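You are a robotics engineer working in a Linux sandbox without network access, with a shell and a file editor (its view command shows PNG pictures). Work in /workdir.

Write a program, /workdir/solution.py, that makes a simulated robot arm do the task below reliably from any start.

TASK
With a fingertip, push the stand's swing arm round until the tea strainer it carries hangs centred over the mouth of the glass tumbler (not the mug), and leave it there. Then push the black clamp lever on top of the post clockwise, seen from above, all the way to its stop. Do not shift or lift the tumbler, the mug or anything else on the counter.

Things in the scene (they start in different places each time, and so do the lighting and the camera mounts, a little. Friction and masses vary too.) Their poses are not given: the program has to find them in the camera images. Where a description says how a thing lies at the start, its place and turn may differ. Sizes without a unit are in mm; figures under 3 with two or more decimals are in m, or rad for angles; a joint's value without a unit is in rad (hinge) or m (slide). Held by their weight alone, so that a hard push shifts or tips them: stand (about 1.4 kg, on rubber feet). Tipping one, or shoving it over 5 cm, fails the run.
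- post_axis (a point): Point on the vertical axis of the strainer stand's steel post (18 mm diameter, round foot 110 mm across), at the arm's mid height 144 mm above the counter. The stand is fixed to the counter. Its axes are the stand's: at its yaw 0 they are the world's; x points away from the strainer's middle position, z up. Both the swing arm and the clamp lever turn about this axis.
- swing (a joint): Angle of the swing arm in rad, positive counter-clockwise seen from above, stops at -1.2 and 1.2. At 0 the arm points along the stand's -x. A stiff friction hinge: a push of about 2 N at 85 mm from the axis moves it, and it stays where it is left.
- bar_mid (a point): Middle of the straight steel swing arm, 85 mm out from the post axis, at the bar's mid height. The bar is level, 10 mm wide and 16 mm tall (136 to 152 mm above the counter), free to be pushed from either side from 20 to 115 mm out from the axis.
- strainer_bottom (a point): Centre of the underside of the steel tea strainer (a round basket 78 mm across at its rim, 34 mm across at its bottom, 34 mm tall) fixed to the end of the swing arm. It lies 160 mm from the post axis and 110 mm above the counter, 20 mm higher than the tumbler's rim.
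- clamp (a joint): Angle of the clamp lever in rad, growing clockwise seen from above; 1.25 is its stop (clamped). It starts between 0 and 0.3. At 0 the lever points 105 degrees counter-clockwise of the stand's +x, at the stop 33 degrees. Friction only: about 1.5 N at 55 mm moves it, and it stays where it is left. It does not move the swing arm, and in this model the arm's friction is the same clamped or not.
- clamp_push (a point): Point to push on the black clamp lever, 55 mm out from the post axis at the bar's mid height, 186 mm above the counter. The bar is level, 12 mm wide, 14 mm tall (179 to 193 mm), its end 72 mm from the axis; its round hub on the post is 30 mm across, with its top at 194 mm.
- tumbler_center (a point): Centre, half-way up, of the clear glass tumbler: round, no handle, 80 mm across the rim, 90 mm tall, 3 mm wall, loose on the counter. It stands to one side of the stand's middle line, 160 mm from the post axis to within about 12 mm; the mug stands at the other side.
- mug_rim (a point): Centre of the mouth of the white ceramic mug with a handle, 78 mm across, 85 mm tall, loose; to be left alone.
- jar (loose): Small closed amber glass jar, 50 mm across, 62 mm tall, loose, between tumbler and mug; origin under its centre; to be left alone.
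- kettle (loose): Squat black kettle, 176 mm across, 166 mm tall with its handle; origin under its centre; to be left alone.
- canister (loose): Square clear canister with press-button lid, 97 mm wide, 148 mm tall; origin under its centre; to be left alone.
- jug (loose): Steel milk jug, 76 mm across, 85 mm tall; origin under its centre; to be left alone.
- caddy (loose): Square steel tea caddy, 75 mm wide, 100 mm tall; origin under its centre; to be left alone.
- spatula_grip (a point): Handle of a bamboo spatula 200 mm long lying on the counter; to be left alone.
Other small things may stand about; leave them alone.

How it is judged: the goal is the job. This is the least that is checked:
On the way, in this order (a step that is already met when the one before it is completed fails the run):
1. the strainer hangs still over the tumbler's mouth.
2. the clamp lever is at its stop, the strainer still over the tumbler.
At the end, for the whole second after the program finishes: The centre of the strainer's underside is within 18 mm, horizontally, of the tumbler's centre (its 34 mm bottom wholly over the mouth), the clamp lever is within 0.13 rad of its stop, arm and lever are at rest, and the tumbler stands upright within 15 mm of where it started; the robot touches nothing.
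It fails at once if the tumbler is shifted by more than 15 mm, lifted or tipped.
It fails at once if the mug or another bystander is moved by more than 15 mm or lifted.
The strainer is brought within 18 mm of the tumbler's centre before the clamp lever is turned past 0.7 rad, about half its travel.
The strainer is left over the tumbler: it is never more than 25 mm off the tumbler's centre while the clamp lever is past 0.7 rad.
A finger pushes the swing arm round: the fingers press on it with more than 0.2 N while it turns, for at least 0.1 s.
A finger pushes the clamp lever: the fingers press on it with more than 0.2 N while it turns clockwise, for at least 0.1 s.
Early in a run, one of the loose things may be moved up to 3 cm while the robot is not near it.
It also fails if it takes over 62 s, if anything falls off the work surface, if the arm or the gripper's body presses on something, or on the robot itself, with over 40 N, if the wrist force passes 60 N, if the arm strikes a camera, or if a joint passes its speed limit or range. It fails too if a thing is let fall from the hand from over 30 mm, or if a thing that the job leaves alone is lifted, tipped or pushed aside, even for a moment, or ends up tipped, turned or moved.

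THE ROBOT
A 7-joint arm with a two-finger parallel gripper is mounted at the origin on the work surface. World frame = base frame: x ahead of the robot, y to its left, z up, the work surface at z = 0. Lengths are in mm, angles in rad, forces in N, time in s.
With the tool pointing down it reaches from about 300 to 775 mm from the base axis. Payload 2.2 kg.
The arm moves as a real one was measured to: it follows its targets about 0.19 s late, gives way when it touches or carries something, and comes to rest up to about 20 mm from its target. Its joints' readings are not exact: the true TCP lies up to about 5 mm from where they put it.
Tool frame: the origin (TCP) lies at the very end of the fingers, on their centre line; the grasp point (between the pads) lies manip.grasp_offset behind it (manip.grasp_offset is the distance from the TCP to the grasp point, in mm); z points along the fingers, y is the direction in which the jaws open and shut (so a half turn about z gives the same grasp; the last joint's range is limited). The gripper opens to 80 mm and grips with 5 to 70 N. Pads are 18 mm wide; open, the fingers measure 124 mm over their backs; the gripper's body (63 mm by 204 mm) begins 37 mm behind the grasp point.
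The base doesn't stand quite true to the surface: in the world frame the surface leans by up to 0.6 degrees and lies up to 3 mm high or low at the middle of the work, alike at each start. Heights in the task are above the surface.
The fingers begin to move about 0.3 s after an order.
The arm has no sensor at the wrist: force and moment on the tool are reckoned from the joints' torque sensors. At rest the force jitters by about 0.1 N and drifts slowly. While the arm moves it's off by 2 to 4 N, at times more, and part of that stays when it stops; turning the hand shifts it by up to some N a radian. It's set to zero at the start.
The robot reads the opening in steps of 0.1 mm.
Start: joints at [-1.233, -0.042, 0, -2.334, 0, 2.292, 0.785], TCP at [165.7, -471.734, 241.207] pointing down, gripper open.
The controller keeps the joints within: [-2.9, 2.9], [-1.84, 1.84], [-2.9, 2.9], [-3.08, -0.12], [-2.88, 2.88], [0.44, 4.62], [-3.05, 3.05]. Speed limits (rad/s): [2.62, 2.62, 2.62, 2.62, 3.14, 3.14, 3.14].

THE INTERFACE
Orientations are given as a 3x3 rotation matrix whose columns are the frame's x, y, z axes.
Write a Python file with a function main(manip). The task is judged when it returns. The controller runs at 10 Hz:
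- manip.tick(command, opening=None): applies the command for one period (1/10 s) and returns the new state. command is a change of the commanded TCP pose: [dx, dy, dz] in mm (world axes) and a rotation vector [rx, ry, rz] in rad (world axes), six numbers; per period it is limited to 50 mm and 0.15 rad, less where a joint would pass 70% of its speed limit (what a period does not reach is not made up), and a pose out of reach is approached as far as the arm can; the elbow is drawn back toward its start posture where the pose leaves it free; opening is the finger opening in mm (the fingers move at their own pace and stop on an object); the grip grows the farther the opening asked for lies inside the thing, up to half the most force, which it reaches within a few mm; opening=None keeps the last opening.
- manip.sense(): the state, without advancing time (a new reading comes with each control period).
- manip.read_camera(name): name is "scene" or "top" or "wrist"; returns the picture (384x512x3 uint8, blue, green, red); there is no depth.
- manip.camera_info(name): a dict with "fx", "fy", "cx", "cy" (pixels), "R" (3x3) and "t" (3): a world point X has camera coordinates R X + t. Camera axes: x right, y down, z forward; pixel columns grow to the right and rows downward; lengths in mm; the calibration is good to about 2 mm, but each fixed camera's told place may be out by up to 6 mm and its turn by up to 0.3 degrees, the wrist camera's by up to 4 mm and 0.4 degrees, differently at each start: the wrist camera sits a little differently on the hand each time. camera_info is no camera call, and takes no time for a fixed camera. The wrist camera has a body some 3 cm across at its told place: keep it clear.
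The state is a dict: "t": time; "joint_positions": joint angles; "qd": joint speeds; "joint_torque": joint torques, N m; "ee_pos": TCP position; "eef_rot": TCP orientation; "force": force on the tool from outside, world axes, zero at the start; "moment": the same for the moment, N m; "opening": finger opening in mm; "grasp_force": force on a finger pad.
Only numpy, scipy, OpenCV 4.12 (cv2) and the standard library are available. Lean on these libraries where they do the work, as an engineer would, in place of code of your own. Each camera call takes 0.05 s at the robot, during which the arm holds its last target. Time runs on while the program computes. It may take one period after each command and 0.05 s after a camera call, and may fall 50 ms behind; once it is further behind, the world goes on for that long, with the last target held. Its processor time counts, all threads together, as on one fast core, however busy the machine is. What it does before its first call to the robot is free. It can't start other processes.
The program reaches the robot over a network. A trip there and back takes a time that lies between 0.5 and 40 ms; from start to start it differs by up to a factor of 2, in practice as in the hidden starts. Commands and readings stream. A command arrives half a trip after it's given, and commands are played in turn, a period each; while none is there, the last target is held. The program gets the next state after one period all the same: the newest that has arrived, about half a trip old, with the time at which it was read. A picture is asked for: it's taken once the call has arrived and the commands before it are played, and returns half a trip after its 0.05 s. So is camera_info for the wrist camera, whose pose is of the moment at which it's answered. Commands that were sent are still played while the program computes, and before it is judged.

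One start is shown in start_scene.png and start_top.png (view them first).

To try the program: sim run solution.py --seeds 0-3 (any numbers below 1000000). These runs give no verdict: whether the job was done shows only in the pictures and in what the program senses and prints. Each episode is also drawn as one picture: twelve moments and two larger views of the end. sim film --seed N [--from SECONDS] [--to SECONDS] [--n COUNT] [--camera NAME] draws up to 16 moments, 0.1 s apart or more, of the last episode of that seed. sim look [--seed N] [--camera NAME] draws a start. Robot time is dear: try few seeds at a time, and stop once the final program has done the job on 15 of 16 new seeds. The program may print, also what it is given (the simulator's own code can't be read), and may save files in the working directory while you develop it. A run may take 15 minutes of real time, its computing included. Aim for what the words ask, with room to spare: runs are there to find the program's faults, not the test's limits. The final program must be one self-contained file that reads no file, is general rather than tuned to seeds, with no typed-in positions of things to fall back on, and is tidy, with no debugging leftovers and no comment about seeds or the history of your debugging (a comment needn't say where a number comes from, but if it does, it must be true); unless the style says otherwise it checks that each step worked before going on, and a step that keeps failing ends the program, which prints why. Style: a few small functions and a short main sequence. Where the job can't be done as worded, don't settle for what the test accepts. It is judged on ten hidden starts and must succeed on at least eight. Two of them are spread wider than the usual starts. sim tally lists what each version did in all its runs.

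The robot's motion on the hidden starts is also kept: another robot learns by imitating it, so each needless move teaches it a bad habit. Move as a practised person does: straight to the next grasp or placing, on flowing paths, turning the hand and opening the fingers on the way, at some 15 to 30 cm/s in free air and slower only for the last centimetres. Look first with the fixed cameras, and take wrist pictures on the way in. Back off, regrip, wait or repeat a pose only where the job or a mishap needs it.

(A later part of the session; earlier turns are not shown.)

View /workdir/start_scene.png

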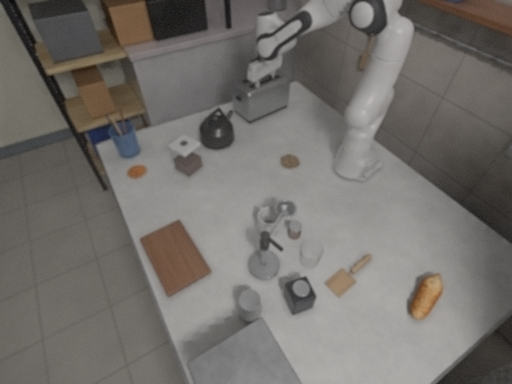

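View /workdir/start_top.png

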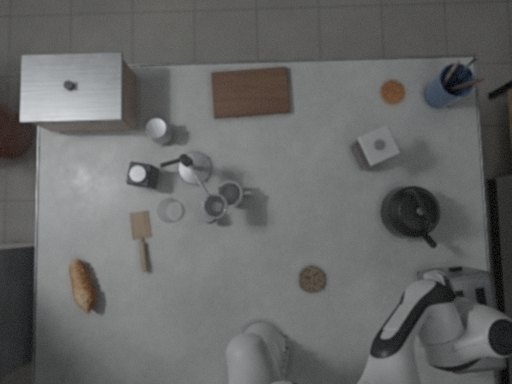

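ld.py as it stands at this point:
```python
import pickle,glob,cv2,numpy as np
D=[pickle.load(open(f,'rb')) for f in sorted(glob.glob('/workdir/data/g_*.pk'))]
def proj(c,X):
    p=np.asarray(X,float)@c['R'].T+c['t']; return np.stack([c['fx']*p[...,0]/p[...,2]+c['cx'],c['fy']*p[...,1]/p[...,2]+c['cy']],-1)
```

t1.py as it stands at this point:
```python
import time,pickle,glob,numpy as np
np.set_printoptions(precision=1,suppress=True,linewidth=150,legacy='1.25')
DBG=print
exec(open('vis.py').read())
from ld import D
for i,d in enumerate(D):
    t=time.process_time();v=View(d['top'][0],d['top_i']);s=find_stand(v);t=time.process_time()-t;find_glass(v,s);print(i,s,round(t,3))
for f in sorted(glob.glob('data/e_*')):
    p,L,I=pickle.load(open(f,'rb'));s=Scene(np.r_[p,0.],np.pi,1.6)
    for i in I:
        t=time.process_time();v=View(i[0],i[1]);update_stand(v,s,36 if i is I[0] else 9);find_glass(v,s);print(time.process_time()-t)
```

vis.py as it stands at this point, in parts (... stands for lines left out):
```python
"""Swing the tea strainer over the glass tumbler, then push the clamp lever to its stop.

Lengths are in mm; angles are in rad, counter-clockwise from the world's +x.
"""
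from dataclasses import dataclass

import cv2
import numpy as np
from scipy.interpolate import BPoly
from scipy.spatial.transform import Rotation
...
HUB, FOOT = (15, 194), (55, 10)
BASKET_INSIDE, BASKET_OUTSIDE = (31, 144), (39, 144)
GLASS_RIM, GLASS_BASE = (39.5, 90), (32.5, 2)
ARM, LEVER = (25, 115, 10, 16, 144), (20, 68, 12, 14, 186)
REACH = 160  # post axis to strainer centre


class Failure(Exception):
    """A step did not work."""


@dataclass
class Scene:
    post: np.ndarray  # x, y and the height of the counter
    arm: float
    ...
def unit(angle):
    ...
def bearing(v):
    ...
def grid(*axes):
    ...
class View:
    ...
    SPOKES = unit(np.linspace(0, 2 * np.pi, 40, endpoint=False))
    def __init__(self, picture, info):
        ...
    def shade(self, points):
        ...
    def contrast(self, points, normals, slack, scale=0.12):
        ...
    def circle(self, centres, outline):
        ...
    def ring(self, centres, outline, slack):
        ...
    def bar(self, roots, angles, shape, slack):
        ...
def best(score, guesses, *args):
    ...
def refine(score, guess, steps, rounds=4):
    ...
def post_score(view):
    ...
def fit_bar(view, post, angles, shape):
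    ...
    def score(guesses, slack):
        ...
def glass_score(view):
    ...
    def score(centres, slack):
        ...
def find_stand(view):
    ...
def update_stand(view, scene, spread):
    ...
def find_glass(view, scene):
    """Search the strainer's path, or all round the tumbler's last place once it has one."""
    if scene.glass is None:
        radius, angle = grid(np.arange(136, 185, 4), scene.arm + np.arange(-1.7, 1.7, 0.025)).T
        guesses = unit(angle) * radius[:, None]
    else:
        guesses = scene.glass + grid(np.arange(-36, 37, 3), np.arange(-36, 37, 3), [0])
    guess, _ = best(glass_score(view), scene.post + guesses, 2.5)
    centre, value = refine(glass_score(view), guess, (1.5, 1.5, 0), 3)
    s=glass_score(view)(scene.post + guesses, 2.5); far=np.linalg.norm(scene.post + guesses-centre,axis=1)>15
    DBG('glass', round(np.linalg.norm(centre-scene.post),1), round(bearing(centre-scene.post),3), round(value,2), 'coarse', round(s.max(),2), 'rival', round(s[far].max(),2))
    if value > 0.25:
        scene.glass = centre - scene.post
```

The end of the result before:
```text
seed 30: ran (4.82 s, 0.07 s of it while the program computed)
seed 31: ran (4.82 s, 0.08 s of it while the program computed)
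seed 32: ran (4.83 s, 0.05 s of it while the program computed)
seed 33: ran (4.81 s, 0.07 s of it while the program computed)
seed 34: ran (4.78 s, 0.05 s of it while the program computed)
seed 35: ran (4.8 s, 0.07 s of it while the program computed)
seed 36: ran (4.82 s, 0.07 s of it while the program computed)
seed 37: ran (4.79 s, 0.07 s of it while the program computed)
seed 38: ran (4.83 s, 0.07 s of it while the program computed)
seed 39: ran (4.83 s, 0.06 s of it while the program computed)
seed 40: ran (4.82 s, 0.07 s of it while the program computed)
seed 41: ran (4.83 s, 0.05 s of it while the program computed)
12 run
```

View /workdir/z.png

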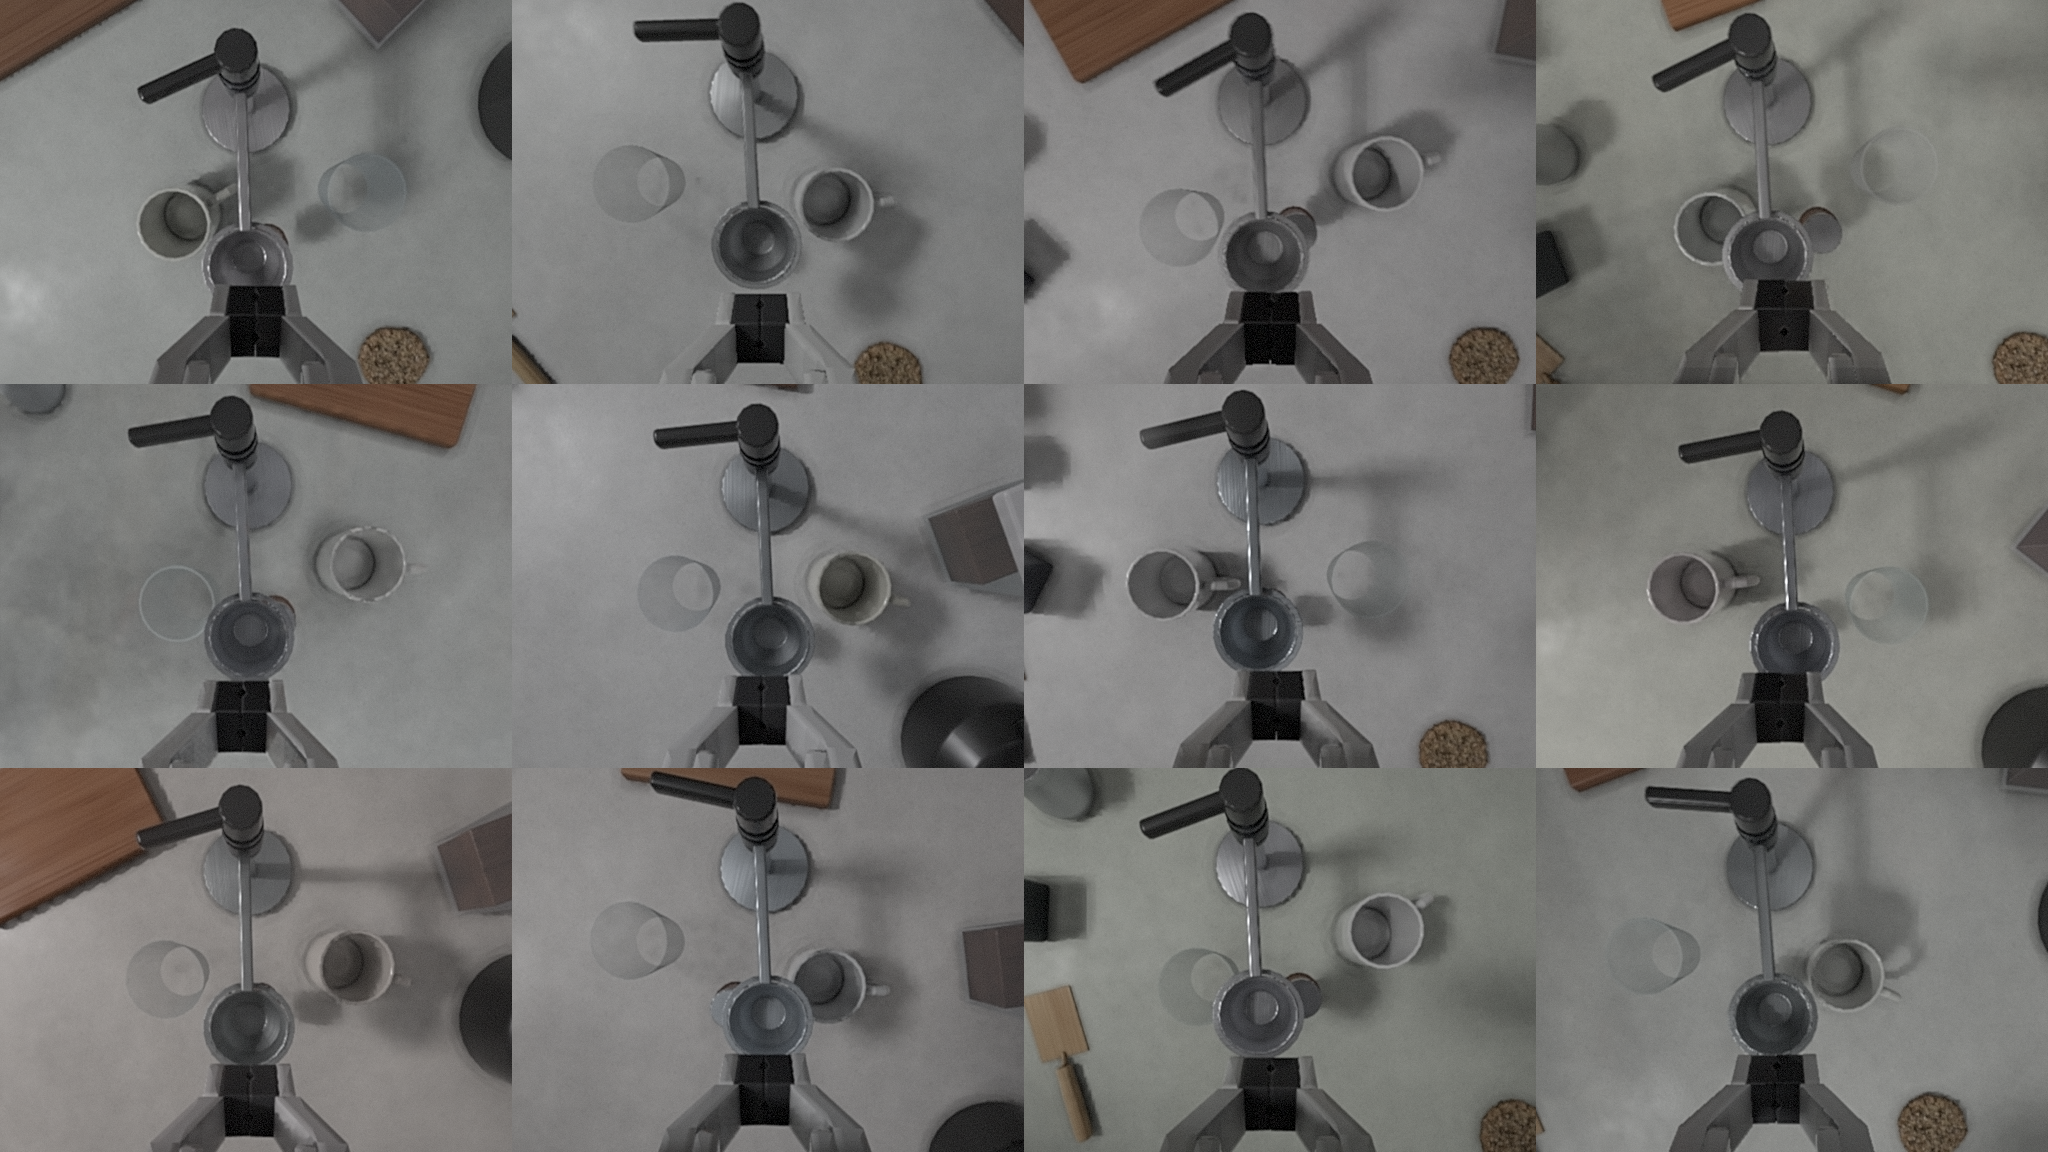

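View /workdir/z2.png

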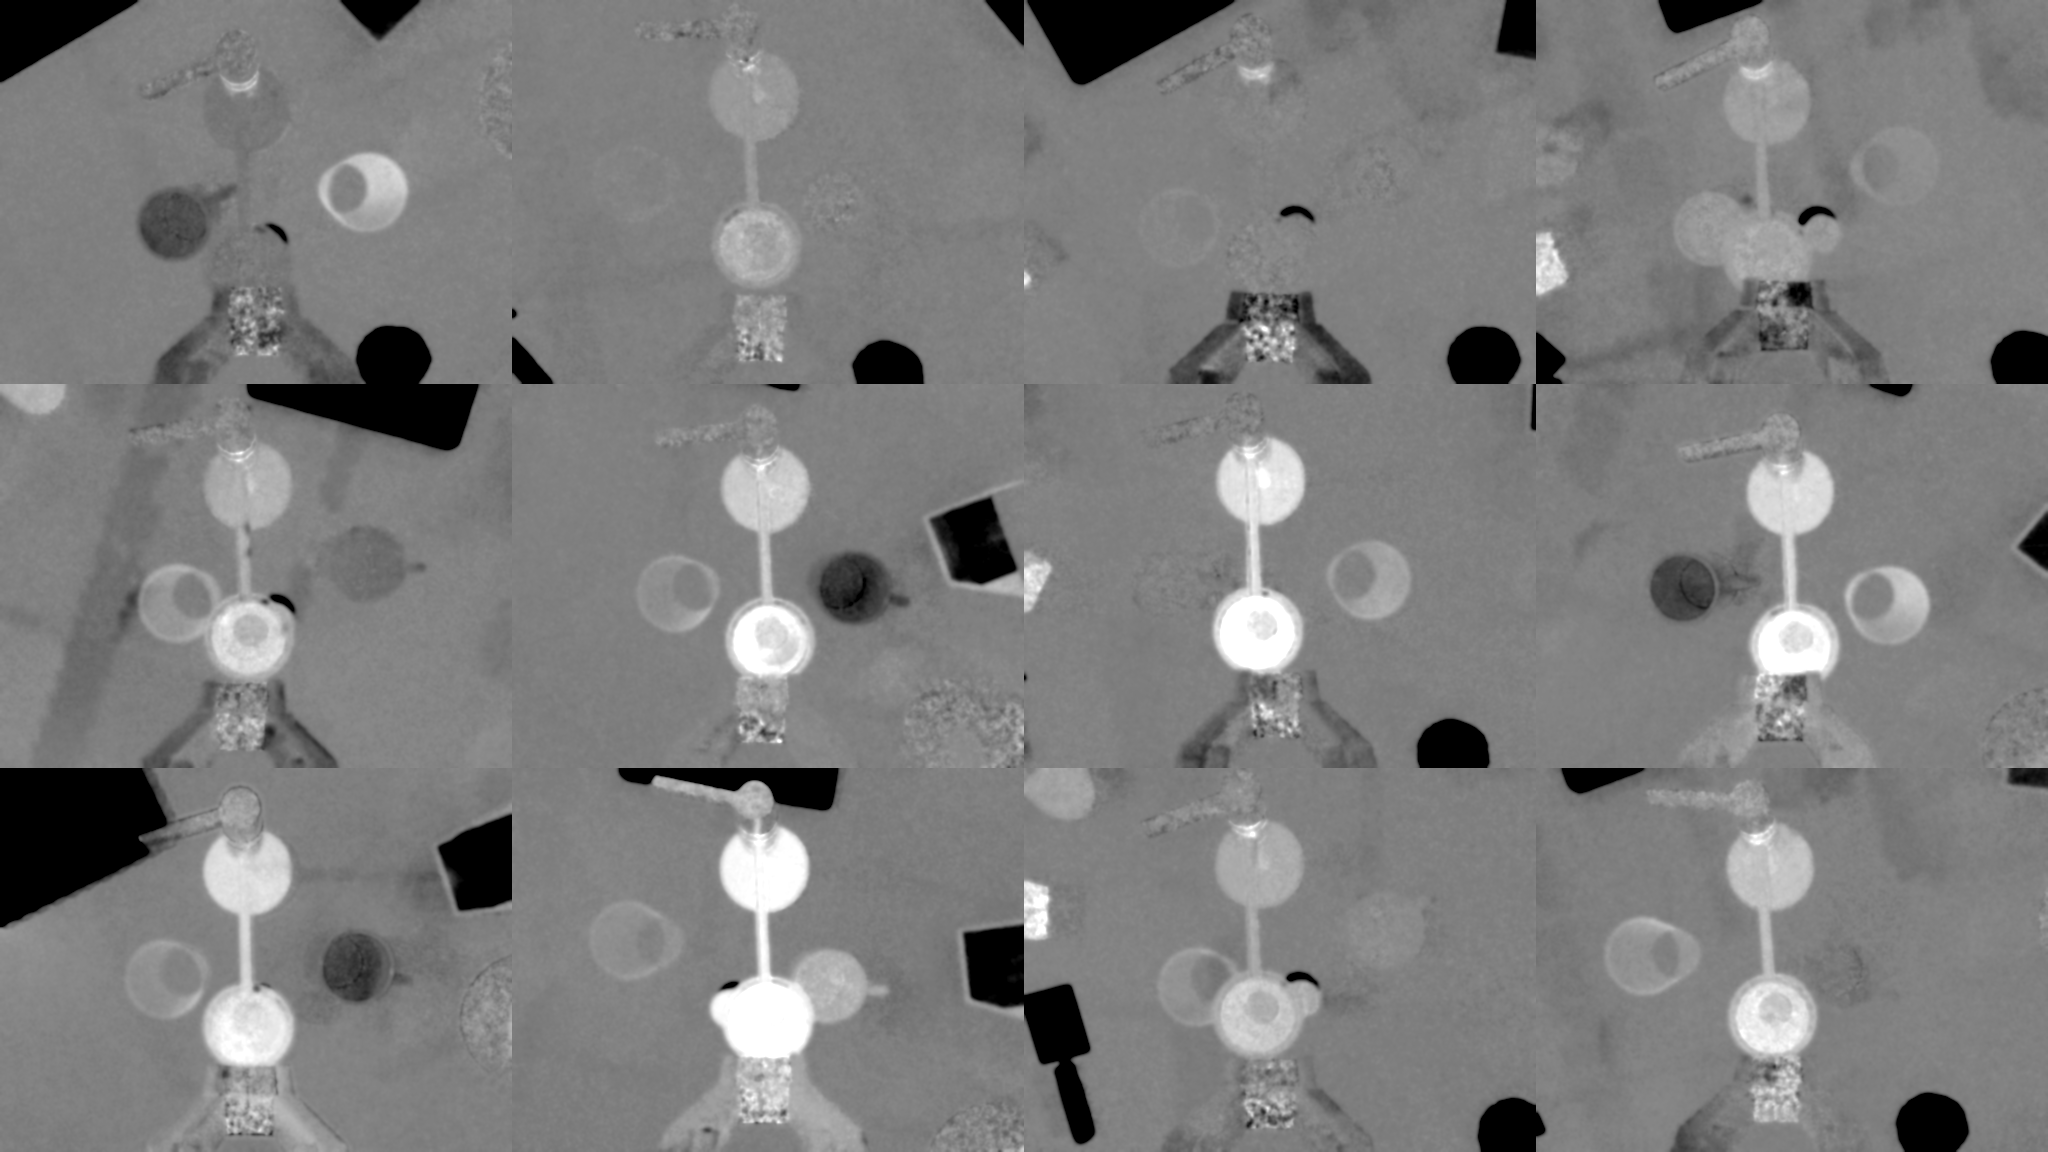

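```bash
cd /workdir; cat > vis.py <<'E'
"""Swing the tea strainer over the glass tumbler, then push the clamp lever to its stop.

Lengths are in mm; angles are in rad, counter-clockwise from the world's +x.
"""
from dataclasses import dataclass

import cv2
import numpy as np
from scipy.interpolate import BPoly
from scipy.spatial.transform import Rotation

cv2.setNumThreads(1)

# Circles are (radius, height); level bars are (from, to, width, thickness, mid height).
HUB, FOOT = (14.7, 193.5), (55, 9)
BASKET_INSIDE, BASKET_OUTSIDE = (31.5, 144), (39, 143)
GLASS_RIM, GLASS_BASE = (39.5, 90), (32.5, 2)
ARM, LEVER = (25, 115, 10, 14, 144), (20, 68, 12, 6, 186)
REACH = 160  # post axis to strainer centre


class Failure(Exception):
    """A step did not work."""


@dataclass
class Scene:
    post: np.ndarray  # where the post's axis meets the counter
    arm: float
    lever: float
    glass: np.ndarray = None  # relative to the post


def unit(angle):
    return np.stack([np.cos(angle), np.sin(angle), np.zeros_like(angle)], -1)


def bearing(v):
    return np.arctan2(v[..., 1], v[..., 0]) % (2 * np.pi)


def grid(*axes):
    return np.stack(np.meshgrid(*axes, indexing="ij"), -1).reshape(-1, len(axes))


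# ---------------------------------------------------------------- seeing

class View:
    """A calibrated picture that scores many guessed outlines at once by the edges along them."""

    def __init__(self, picture, info):
        lens = np.array([[info["fx"], 0, info["cx"]], [0, info["fy"], info["cy"]], [0, 0, 1]])
        self.matrix = lens @ np.column_stack([info["R"], info["t"]])
        self.eye = -info["R"].T @ info["t"]
        blue, green, red = cv2.split(np.log(picture.astype(np.float32) + 30))
        self.gray = cv2.GaussianBlur((blue + green + red) / 3, (0, 0), 0.9)
        tint = cv2.GaussianBlur((blue + green) / 2 - red, (0, 0), 1.1)  # shows glass, not shadows
        slopes = [cv2.Sobel(c, -1, 1, 0, scale=k / 8) + 1j * cv2.Sobel(c, -1, 0, 1, scale=k / 8)
                  for c, k in ((self.gray, 1), (tint, 5))]
        energy = sum(abs(s) ** 2 for s in slopes)
        # Squaring doubles an edge's direction, so that it is all one which side is brighter.
        edges = sum(s * s for s in slopes) / (cv2.blur(energy, (7, 7)) + energy / 2 + 0.005 ** 2)
        self.edges = np.dstack([edges.real, edges.imag])
        self.soft_edges = cv2.blur(self.edges, (4 + 1, 5)) * 2
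        self.bold = cv2.dilate(np.clip(abs(slopes[0]) / 0.03 - 1, 0, 1), np.ones((5, 5)))

    def project(self, points):
        return cv2.perspectiveTransform(points.astype(np.float32), self.matrix)

    def match(self, points, tangents, rough, faint=False):
        """Mean edge score of each outline (guesses x points x 3); faint counts bold edges against."""
        pixels = self.project(points)
        du, dv = cv2.split(self.project(points + tangents) - pixels)
        a, b = cv2.split(cv2.remap(self.soft_edges if rough else self.edges, pixels, None, cv2.INTER_LINEAR))
        score = (a * (dv * dv - du * du) - 2 * b * du * dv) / (du * du + dv * dv)
        if faint:
            score -= (score + 0.3) * cv2.remap(self.bold, pixels, None, cv2.INTER_LINEAR)
        return score.mean(1)

    def circle(self, centres, shape, rough, faint=False):
        angles = np.linspace(0, 2 * np.pi, 24 if rough else 48, endpoint=False)
        points = centres[:, None] + (unit(angles) * shape[0] + [0, 0, shape[1]])
        return self.match(points, unit(angles + np.pi / 2), rough, faint)

    def bar(self, posts, angles, shape, rough):
        """Score of both sides of a level bar's silhouette, the weaker one counting most."""
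        near, far, width, thickness, height = shape
        along, across = unit(angles)[:, None], unit(angles + np.pi / 2)[:, None]
        middle = posts[:, None] + along * np.linspace(near, far, 14)[:, None] + [0, 0, height]
        ray = middle[:, :1] - self.eye
        slant = (ray * across).sum(-1, keepdims=True) / ray[..., 2:]
        side = across * (width + thickness * abs(slant)) / 2
        left, right = self.match(middle + side, along, rough), self.match(middle - side, along, rough)
        return (left + right + np.minimum(left, right)) / 3

    def post(self, posts, rough):
        return self.circle(posts, HUB, rough) + self.circle(posts, FOOT, rough)

    def arm(self, posts, angles, rough):
        baskets = posts + REACH * unit(angles)
        return self.bar(posts, angles, ARM, rough) + (
            self.circle(baskets, BASKET_INSIDE, rough) + self.circle(baskets, BASKET_OUTSIDE, rough)) / 2

    def lever(self, posts, angles, rough):
        return self.bar(posts, angles, LEVER, rough)

    def glass(self, centres, rough):
        return (self.circle(centres, GLASS_RIM, rough, True) * 0.6
                + self.circle(centres, GLASS_BASE, rough, True) * 0.4)


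def best(guesses, scores):
    return guesses[scores.argmax()], scores.max()


def climb(score, guess, moves, rounds=5):
    """Improve a guess by ever smaller combinations of the given moves."""
    around = grid(*[[0, -1, 1]] * len(moves)) @ np.array(moves, float)
    for k in range(rounds):
        guesses = guess + around * 0.65 ** k
        guess, value = best(guesses, score(guesses))
    return guess, value


def fit_stand(view, post, arms, levers):
    """Pick the best arm and lever angles about a rough post, then fit the whole stand."""
    arm, _ = best(arms, view.arm(post[None], arms, True))
    lever, _ = best(levers, view.lever(post[None], levers, True))
    ray = post + [0, 0, HUB[1]] - view.eye
    deeper = ray / ray[2] * 3
    fit, value = climb(
        lambda g: view.post(g[:, :3], False) + view.arm(g[:, :3], g[:, 3], False),
        np.r_[post, arm], [[1.2, 0, 0, 0], [0, 1.2, 0, 0], [*deeper, 0], [0, 0, 0, 0.012]], 6)
    levers = lever + np.arange(-0.08, 0.08, 0.004)
    lever, black = best(levers, view.lever(fit[None, :3], levers, False))
    return Scene(fit[:3], fit[3], lever), value + black


def find_stand(view):
    """Try every small dark spot within reach in the top picture as the lever's hub."""
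    dark = cv2.blur(view.gray, (31, 31)) - cv2.blur(view.gray, (7, 7))
    rows, columns = np.nonzero((dark == cv2.dilate(dark, np.ones((7, 7)))) & (dark > 0.15))
    rays = np.linalg.solve(view.matrix[:, :3], [columns, rows, np.ones_like(rows)]).T
    spots = (view.eye + rays * (HUB[1] - view.eye[2]) / rays[:, 2:]) * [1, 1, 0]
    spots = spots[(spots[:, 0] > 350) & (np.linalg.norm(spots, axis=1) < 850)]
    offsets = grid(np.arange(-12, 13, 3), np.arange(-12, 13, 3), [0])
    posts = sorted((best(s + offsets, view.post(s + offsets, False)) for s in spots), key=lambda p: -p[1])
    fits = [fit_stand(view, post, np.pi + np.arange(-1.6, 1.6, 0.02), np.arange(0.4, 3.0, 0.04))
            for post, _ in posts[:5]]
    scene, value = max(fits, key=lambda fit: fit[1], default=(None, 0))
    DBG('stand', len(spots), np.round([p[1] for p in posts[:5]],2).tolist(), np.round([f[1] if f[0] is scene or np.linalg.norm(f[0].post-scene.post)>8 else 0 for f in fits],2).tolist())
    return scene


def refit_stand(view, scene, spread):
    offsets = np.arange(-spread, spread + 1, 2)
    posts = scene.post + grid(offsets, offsets, [0])
    near = np.arange(-0.25, 0.25, 0.015)
    new, value = fit_stand(view, best(posts, view.post(posts, True))[0], scene.arm + near, scene.lever + near)
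    new.glass = scene.glass
    DBG('refit', new.post, round(new.arm,3), round(new.lever,3), round(value,2))
    return new


def find_glass(view, scene):
    """Search the strainer's path, or all round the tumbler's last place once it has one."""
    if scene.glass is None:
        radius, angle = grid(np.arange(130, 191, 3), scene.arm + np.arange(-1.7, 1.7, 0.02)).T
        guesses = scene.post + unit(angle) * radius[:, None]
    else:
        guesses = scene.post + scene.glass + grid(np.arange(-36, 37, 3), np.arange(-36, 37, 3), [0])
    s=view.glass(guesses, True)
    guesses0=guesses
    guesses = guesses[np.argsort(-s)[:40]]
    guess, _ = best(guesses, view.glass(guesses, False))
    centre, value = climb(lambda g: view.glass(g, False), guess, [[1.5, 0, 0], [0, 1.5, 0]])
    far=np.linalg.norm(guesses0-centre,axis=1)>12
    DBG('glass', round(np.linalg.norm(centre-scene.post),1), round(bearing(centre-scene.post),3), round(value,2), 'coarse', round(s.max(),2), 'rival', round(s[far].max(),2), round(view.glass(guesses0[far],False).max(),2))
    if value > 0.2:
        scene.glass = centre - scene.post
E
sed -i 's/v.circle(\(.*\),q)/circ(\1,q)/' ov.py; cat >> ov.py <<'E'
def circ(p,q):return p+unit(np.linspace(0,6.283,40))*q[0]+[0,0,q[1]]
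E
cat > t1.py <<'E'
import time,pickle,glob,numpy as np
np.set_printoptions(precision=1,suppress=True,linewidth=150,legacy='1.25')
DBG=lambda *a:print(*a,end=' | ')
exec(open('vis.py').read());exec(open('ov.py').read())
from ld import D
for i,d in enumerate(D):
    t=time.process_time();v=View(d['top'][0],d['top_i']);s=find_stand(v);t=time.process_time()-t;find_glass(v,s);print(i,s.post,round(s.arm,2),round(s.lever,2),round(t,3))
T=[]
for f in sorted(glob.glob('data/h_*')):
    im,ci,I=pickle.load(open(f,'rb'));v=View(im,ci);s0=find_stand(v);find_glass(v,s0);print(s0.post,round(s0.arm,2),round(s0.lever,2));s0.glass=None;s0.post[2]=0
    for i in I:
        t=time.process_time();v=View(i[1],i[2]);s=refit_stand(v,s0,36);find_glass(v,s);print(round(time.process_time()-t,3))
    T.append(overlay(i[1],v,s)[:620,140:860])
cv2.imwrite('z.png',np.vstack([np.hstack(T[3*j:3*j+3]) for j in range(4)]))
E
OMP_NUM_THREADS=1 python3 t1.py
```

View /workdir/z.png

```text
stand 35 [1.059999942779541, 1.0299999713897705, 0.5299999713897705, 0.5199999809265137, 0.47999998927116394] [2.819999933242798, 1.190000057220459, 1.4299999475479126, 1.25, 1.0099999904632568] | glass 181.5 3.776 0.1 coarse 0.15 rival 0.15 0.08 | 0 [630.4 147.3  -6.2] 3.16 1.78 0.089
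stand 28 [1.1200000047683716, 1.1100000143051147, 0.5699999928474426, 0.5199999809265137, 0.5] [2.75, 1.25, 1.4600000381469727, 1.4299999475479126, 1.1299999952316284] | glass 162.9 3.0 0.62 coarse 0.86 rival 0.65 0.39 | 1 [628.4 -25.9   1.6] 3.58 2.36 0.08
stand 42 [1.1100000143051147, 1.0499999523162842, 0.5699999928474426, 0.49000000953674316, 0.4699999988079071] [3.0199999809265137, 1.1799999475479126, 0.6100000143051147, 0.9800000190734863, 1.2400000095367432] | glass 157.0 4.008 0.29 coarse 0.48 rival 0.42 0.26 | 2 [622.9  85.   -7.9] 3.44 1.87 0.086
stand 37 [1.1200000047683716, 0.8700000047683716, 0.6600000262260437, 0.5799999833106995, 0.5799999833106995] [1.1399999856948853, 2.609999895095825, 1.1100000143051147, 1.5800000429153442, 0.6899999976158142] | glass 157.5 3.223 0.3 coarse 0.51 rival 0.45 0.25 | 3 [602.1 -98.8  -7.6] 2.77 1.13 0.083
stand 38 [1.0700000524520874, 0.949999988079071, 0.5699999928474426, 0.5099999904632568, 0.5] [1.1299999952316284, 2.6700000762939453, 0.9399999976158142, 0.8100000023841858, 1.25] | glass 161.8 3.647 0.31 coarse 0.49 rival 0.47 0.26 | 4 [578.9 -84.9  -5.5] 2.96 1.34 0.085
stand 49 [1.1299999952316284, 0.7099999785423279, 0.5099999904632568, 0.5, 0.4699999988079071] [2.9100000858306885, 1.2000000476837158, 1.309999942779541, 1.2799999713897705, 1.1100000143051147] | glass 161.2 4.353 0.15 coarse 0.26 rival 0.18 0.11 | 5 [588.   23.6  -7.6] 3.7 1.98 0.089
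stand 28 [1.1699999570846558, 1.090000033378601, 0.6100000143051147, 0.5600000023841858, 0.5199999809265137] [3.309999942779541, 1.1699999570846558, 1.0700000524520874, 1.1299999952316284, 0.8199999928474426] | glass 158.9 2.333 0.42 coarse 0.65 rival 0.49 0.28 | 6 [617.4 -54.3   0.5] 2.87 1.48 0.079
stand 41 [1.0399999618530273, 0.9800000190734863, 0.6600000262260437, 0.6399999856948853, 0.5600000023841858] [2.9000000953674316, 1.2699999809265137, 0.9700000286102295, 1.1100000143051147, 1.1799999475479126] | glass 165.1 2.058 0.38 coarse 0.57 rival 0.44 0.24 | 7 [ 563.7 -192.2   -7.9] 2.95 1.36 0.087
stand 31 [1.090000033378601, 1.0099999904632568, 0.6200000047683716, 0.550000011920929, 0.5099999904632568] [3.049999952316284, 1.159999966621399, 0.7400000095367432, 0.5199999809265137, 1.1200000047683716] | glass 157.4 2.806 0.56 coarse 0.8 rival 0.58 0.32 | 8 [582.6 105.3  -7.9] 3.56 2.0 0.082
stand 31 [1.0, 1.0, 0.5600000023841858, 0.47999998927116394, 0.47999998927116394] [1.1399999856948853, 2.700000047683716, 0.9599999785423279, 0.6600000262260437, 1.2899999618530273] | glass 161.7 2.467 0.53 coarse 0.82 rival 0.5 0.25 | 9 [648.   30.1  -7.9] 3.46 1.63 0.082
stand 41 [0.9200000166893005, 0.8299999833106995, 0.7200000286102295, 0.6499999761581421, 0.6000000238418579] [1.1200000047683716, 2.619999885559082, 1.1799999475479126, 1.159999966621399, 1.0800000429153442] | glass 176.9 1.99 0.09 coarse 0.17 rival 0.14 0.1 | 10 [625.4 130.   -6.2] 3.55 1.84 0.081
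stand 34 [1.0199999809265137, 1.0199999809265137, 0.6800000071525574, 0.6600000262260437, 0.5899999737739563] [2.869999885559082, 1.1799999475479126, 1.2000000476837158, 1.4500000476837158, 1.309999942779541] | glass 152.8 3.598 0.33 coarse 0.49 rival 0.4 0.22 | 11 [646.8 -72.6  -6.8] 3.1 1.58 0.073
stand 36 [1.149999976158142, 0.8899999856948853, 0.75, 0.5899999737739563, 0.5600000023841858] [1.3700000047683716, 2.6500000953674316, 0.8799999952316284, 1.0199999809265137, 1.2400000095367432] | glass 156.0 2.09 0.13 coarse 0.23 rival 0.2 0.1 | 12 [ 680.5 -155.7   -7.9] 2.49 1.33 0.075
stand 37 [1.100000023841858, 0.6499999761581421, 0.5699999928474426, 0.5400000214576721, 0.47999998927116394] [2.859999895095825, 1.2000000476837158, 1.4500000476837158, 1.1299999952316284, 1.3300000429153442] | glass 160.6 2.773 0.27 coarse 0.44 rival 0.35 0.18 | 13 [607.6  84.   -7. ] 3.46 2.12 0.074
stand 36 [1.1299999952316284, 0.9900000095367432, 0.6100000143051147, 0.5, 0.49000000953674316] [2.880000114440918, 1.149999976158142, 1.090000033378601, 0.6100000143051147, 0.8199999928474426] | glass 126.7 3.85 0.16 coarse 0.3 rival 0.28 0.14 | 14 [601.6 -47.7  -3.8] 2.72 1.35 0.074
stand 42 [1.0700000524520874, 1.0199999809265137, 0.5699999928474426, 0.5299999713897705, 0.49000000953674316] [1.350000023841858, 2.619999885559082, 0.6200000047683716, 0.5199999809265137, 1.0399999618530273] | glass 161.5 3.127 0.22 coarse 0.37 rival 0.25 0.1 | 15 [663.4  45.   -7.9] 3.94 2.15 0.077
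stand 41 [0.9800000190734863, 0.6299999952316284, 0.46000000834465027, 0.44999998807907104, 0.4399999976158142] [2.819999933242798, 1.2599999904632568, 0.5899999737739563, 0.7300000190734863, 1.0] | glass 171.0 3.965 0.32 coarse 0.54 rival 0.44 0.26 | 16 [634.1  68.3  -7.9] 3.19 1.94 0.076
stand 30 [1.2699999809265137, 1.090000033378601, 0.6000000238418579, 0.5799999833106995, 0.5699999928474426] [3.2200000286102295, 1.1299999952316284, 0.8600000143051147, 1.2300000190734863, 1.2300000190734863] | glass 160.4 2.39 0.65 coarse 0.95 rival 0.75 0.45 | 17 [ 564.8 -100.    -3.3] 3.14 1.74 0.072
stand 38 [0.9700000286102295, 0.5, 0.46000000834465027, 0.46000000834465027, 0.4399999976158142] [3.0899999141693115, 1.350000023841858, 0.7400000095367432, 1.3799999952316284, 0.699999988079071] | glass 188.8 4.173 0.2 coarse 0.34 rival 0.29 0.16 | 18 [669.6  82.9  -7.9] 2.83 1.2 0.077
stand 33 [1.2000000476837158, 1.059999942779541, 0.5299999713897705, 0.5099999904632568, 0.49000000953674316] [3.3399999141693115, 1.2699999809265137, 1.2699999809265137, 1.1200000047683716, 1.5800000429153442] | glass 165.5 1.968 0.39 coarse 0.6 rival 0.41 0.2 | 19 [624.5 -32.9  -5.7] 2.64 1.18 0.09
stand 33 [1.090000033378601, 0.949999988079071, 0.6600000262260437, 0.6600000262260437, 0.5400000214576721] [3.0999999046325684, 1.159999966621399, 1.090000033378601, 0.75, 0.8899999856948853] | glass 154.1 2.088 0.08 coarse 0.2 rival 0.14 0.1 | 20 [ 572.9 -157.6   -7.9] 2.44 1.3 0.072
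stand 29 [1.2699999809265137, 1.100000023841858, 0.699999988079071, 0.6200000047683716, 0.49000000953674316] [1.690000057220459, 3.2699999809265137, 1.0499999523162842, 1.2799999713897705, 0.8199999928474426] | glass 168.3 2.333 0.37 coarse 0.57 rival 0.38 0.19 | 21 [674.4  16.4  -5.7] 2.91 1.48 0.07
stand 37 [1.100000023841858, 1.0, 0.6499999761581421, 0.6000000238418579, 0.6000000238418579] [1.2899999618530273, 2.9000000953674316, 0.8899999856948853, 0.7799999713897705, 0.9900000095367432] | glass 168.0 2.765 0.33 coarse 0.5 rival 0.38 0.19 | 22 [664.7  72.9  -7.1] 3.29 2.07 0.079
stand 29 [1.1299999952316284, 1.0, 0.6000000238418579, 0.5899999737739563, 0.5299999713897705] [3.059999942779541, 1.2200000286102295, 1.350000023841858, 1.4800000190734863, 0.9599999785423279] | glass 159.0 3.427 0.38 coarse 0.63 rival 0.47 0.24 | 23 [604.6 -82.9  -7.9] 2.82 1.2 0.074
stand 37 [1.0700000524520874, 0.800000011920929, 0.5099999904632568, 0.5, 0.5] [1.1100000143051147, 2.5399999618530273, 1.1799999475479126, 1.2599999904632568, 1.1699999570846558] | glass 192.8 3.806 0.29 coarse 0.52 rival 0.46 0.23 | [ 587.6 -140.2    3.8] 2.69 1.47
refit [ 594.  -142.8   -1.3] 2.741 1.529 3.14 | glass 161.6 3.618 0.39 coarse 0.65 rival 0.31 0.18 | 0.062
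refit [ 590.8 -146.4   -0.9] 2.734 1.523 3.28 | glass 161.0 3.608 0.4 coarse 0.65 rival 0.3 0.17 | 0.061
stand 36 [1.0499999523162842, 0.5299999713897705, 0.5199999809265137, 0.5099999904632568, 0.46000000834465027] [2.859999895095825, 1.190000057220459, 1.659999966621399, 1.5199999809265137, 0.6499999761581421] | glass 163.0 2.169 0.31 coarse 0.49 rival 0.37 0.18 | [588.6 -50.8  -7. ] 3.06 1.41
refit [603.  -44.4  -4.1] 3.087 1.447 3.65 | glass 162.1 2.184 0.28 coarse 0.36 rival 0.13 0.08 | 0.061
refit [600.  -49.8  -3.9] 3.072 1.443 3.75 | glass 162.7 2.169 0.21 coarse 0.31 rival 0.16 0.1 | 0.06
stand 41 [1.0800000429153442, 1.0399999618530273, 0.6000000238418579, 0.5899999737739563, 0.5799999833106995] [3.309999942779541, 1.2100000381469727, 0.6899999976158142, 1.3899999856948853, 1.4600000381469727] | glass 167.0 2.166 0.2 coarse 0.38 rival 0.28 0.15 | [636.1 -42.7  -7.6] 2.72 1.58
refit [649.9 -43.6   0.3] 2.757 1.623 3.2 | glass 147.6 4.37 0.18 coarse 0.28 rival 0.28 0.12 | 0.057
refit [644.6 -49.8   0.9] 2.747 1.614 3.35 | glass 141.0 4.379 0.12 coarse 0.23 rival 0.23 0.09 | 0.058
stand 34 [1.090000033378601, 0.9399999976158142, 0.6399999856948853, 0.5400000214576721, 0.5199999809265137] [1.1100000143051147, 2.9200000762939453, 0.9200000166893005, 1.2999999523162842, 1.3899999856948853] | glass 160.3 3.849 0.31 coarse 0.48 rival 0.48 0.28 | [635.3  57.7   2. ] 2.87 1.67
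refit [652.8  66.4  -1. ] 2.923 1.717 3.22 | glass 161.1 3.92 0.42 coarse 0.63 rival 0.29 0.17 | 0.058
refit [648.3  59.3  -0.3] 2.91 1.705 3.12 | glass 159.5 3.907 0.42 coarse 0.61 rival 0.27 0.17 | 0.06
stand 27 [1.1799999475479126, 0.949999988079071, 0.9100000262260437, 0.6600000262260437, 0.5899999737739563] [1.309999942779541, 1.2899999618530273, 2.6600000858306885, 0.699999988079071, 1.159999966621399] | glass 155.7 2.925 0.32 coarse 0.52 rival 0.44 0.25 | [644.4 103.8  -7.9] 3.52 2.03
refit [650.7 115.   -2.7] 3.559 2.051 3.48 | glass 149.3 3.063 0.2 coarse 0.4 rival 0.35 0.13 | 0.052
refit [647.7 108.7  -2.3] 3.546 2.041 3.18 | glass 149.3 3.054 0.26 coarse 0.46 rival 0.29 0.13 | 0.052
stand 31 [1.1299999952316284, 1.1299999952316284, 0.6700000166893005, 0.5600000023841858, 0.5299999713897705] [3.25, 1.4800000190734863, 1.559999942779541, 1.0800000429153442, 1.1699999570846558] | glass 156.2 2.741 0.5 coarse 0.75 rival 0.52 0.28 | [ 636.2 -102.    -5.7] 3.43 1.84
refit [ 642.4 -102.4   -6.2] 3.447 1.89 3.53 | glass 153.0 2.776 0.23 coarse 0.34 rival 0.23 0.1 | 0.056
refit [ 639.4 -106.6   -5.7] 3.434 1.882 3.49 | glass 152.9 2.762 0.25 coarse 0.37 rival 0.22 0.11 | 0.053
stand 39 [1.090000033378601, 0.9800000190734863, 0.6100000143051147, 0.49000000953674316, 0.46000000834465027] [3.0, 1.25, 1.2300000190734863, 0.8700000047683716, 0.699999988079071] | glass 163.1 3.779 0.23 coarse 0.37 rival 0.33 0.18 | [593.   24.1   1.4] 3.03 1.63
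refit [607.1  34.3  -3.7] 3.06 1.656 3.55 | glass 167.8 3.82 0.18 coarse 0.37 rival 0.16 0.09 | 0.057
refit [604.3  28.5  -4.1] 3.05 1.648 3.55 | glass 167.8 3.811 0.22 coarse 0.43 rival 0.19 0.1 | 0.059
stand 32 [1.1399999856948853, 1.0800000429153442, 0.6200000047683716, 0.5899999737739563, 0.5199999809265137] [2.890000104904175, 1.100000023841858, 0.6800000071525574, 0.9100000262260437, 1.0099999904632568] | glass 167.9 4.199 0.35 coarse 0.54 rival 0.39 0.22 | [606.6 -25.   -4.6] 3.57 2.1
refit [610.7 -23.3  -5.6] 3.603 2.128 3.33 | glass 170.3 4.231 0.43 coarse 0.71 rival 0.23 0.11 | 0.052
refit [608.1 -28.   -5.6] 3.59 2.108 3.24 | glass 169.8 4.214 0.46 coarse 0.76 rival 0.23 0.12 | 0.051
stand 34 [1.0, 0.949999988079071, 0.7300000190734863, 0.7300000190734863, 0.4699999988079071] [2.75, 1.0700000524520874, 1.690000057220459, 0.9900000095367432, 1.0199999809265137] | glass 149.4 2.141 0.42 coarse 0.61 rival 0.38 0.17 | [ 693.6 -183.    -7.9] 2.78 1.4
refit [ 699.8 -184.2   -0.9] 2.788 1.445 3.45 | glass 148.8 2.183 0.3 coarse 0.46 rival 0.28 0.14 | 0.057
refit [ 695.6 -188.    -1.3] 2.781 1.445 3.51 | glass 149.1 2.178 0.33 coarse 0.49 rival 0.29 0.14 | 0.056
stand 27 [1.1399999856948853, 0.9900000095367432, 0.6000000238418579, 0.6000000238418579, 0.5899999737739563] [1.340000033378601, 2.809999942779541, 1.149999976158142, 1.1200000047683716, 0.7799999713897705] | glass 163.5 2.395 0.4 coarse 0.58 rival 0.38 0.22 | [679.3 -51.   -7.9] 3.4 1.52
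refit [689.4 -50.1  -2.1] 3.421 1.569 3.1 | glass 161.4 2.401 0.21 coarse 0.3 rival 0.23 0.11 | 0.053
refit [685.8 -55.1  -1.5] 3.409 1.563 3.02 | glass 160.9 2.39 0.19 coarse 0.3 rival 0.22 0.14 | 0.054
stand 31 [1.2000000476837158, 0.9100000262260437, 0.5600000023841858, 0.550000011920929, 0.5099999904632568] [1.4299999475479126, 3.190000057220459, 1.4800000190734863, 0.6800000071525574, 1.149999976158142] | glass 153.9 2.708 0.21 coarse 0.31 rival 0.16 0.11 | [558.  153.   -0.8] 3.15 1.84
refit [574.3 159.4   0.6] 3.182 1.883 3.43 | glass 153.3 2.763 0.18 coarse 0.36 rival 0.17 0.09 | 0.057
refit [572.  151.8   1.2] 3.17 1.872 3.4 | glass 153.6 2.747 0.18 coarse 0.36 rival 0.15 0.08 | 0.056
stand 31 [1.2200000286102295, 0.9700000286102295, 0.5799999833106995, 0.5600000023841858, 0.5299999713897705] [3.2300000190734863, 1.1799999475479126, 0.5699999928474426, 0.6700000166893005, 1.4900000095367432] | glass 164.6 2.018 0.51 coarse 0.71 rival 0.49 0.25 | [584.6 -67.1  -7.6] 2.91 1.2
refit [603.7 -54.7  -5. ] 2.957 1.213 3.68 | glass 162.7 2.033 0.32 coarse 0.53 rival 0.29 0.13 | 0.056
refit [599.9 -60.2  -4.3] 2.946 1.204 3.64 | glass 163.0 2.021 0.27 coarse 0.49 rival 0.26 0.11 | 0.054
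```

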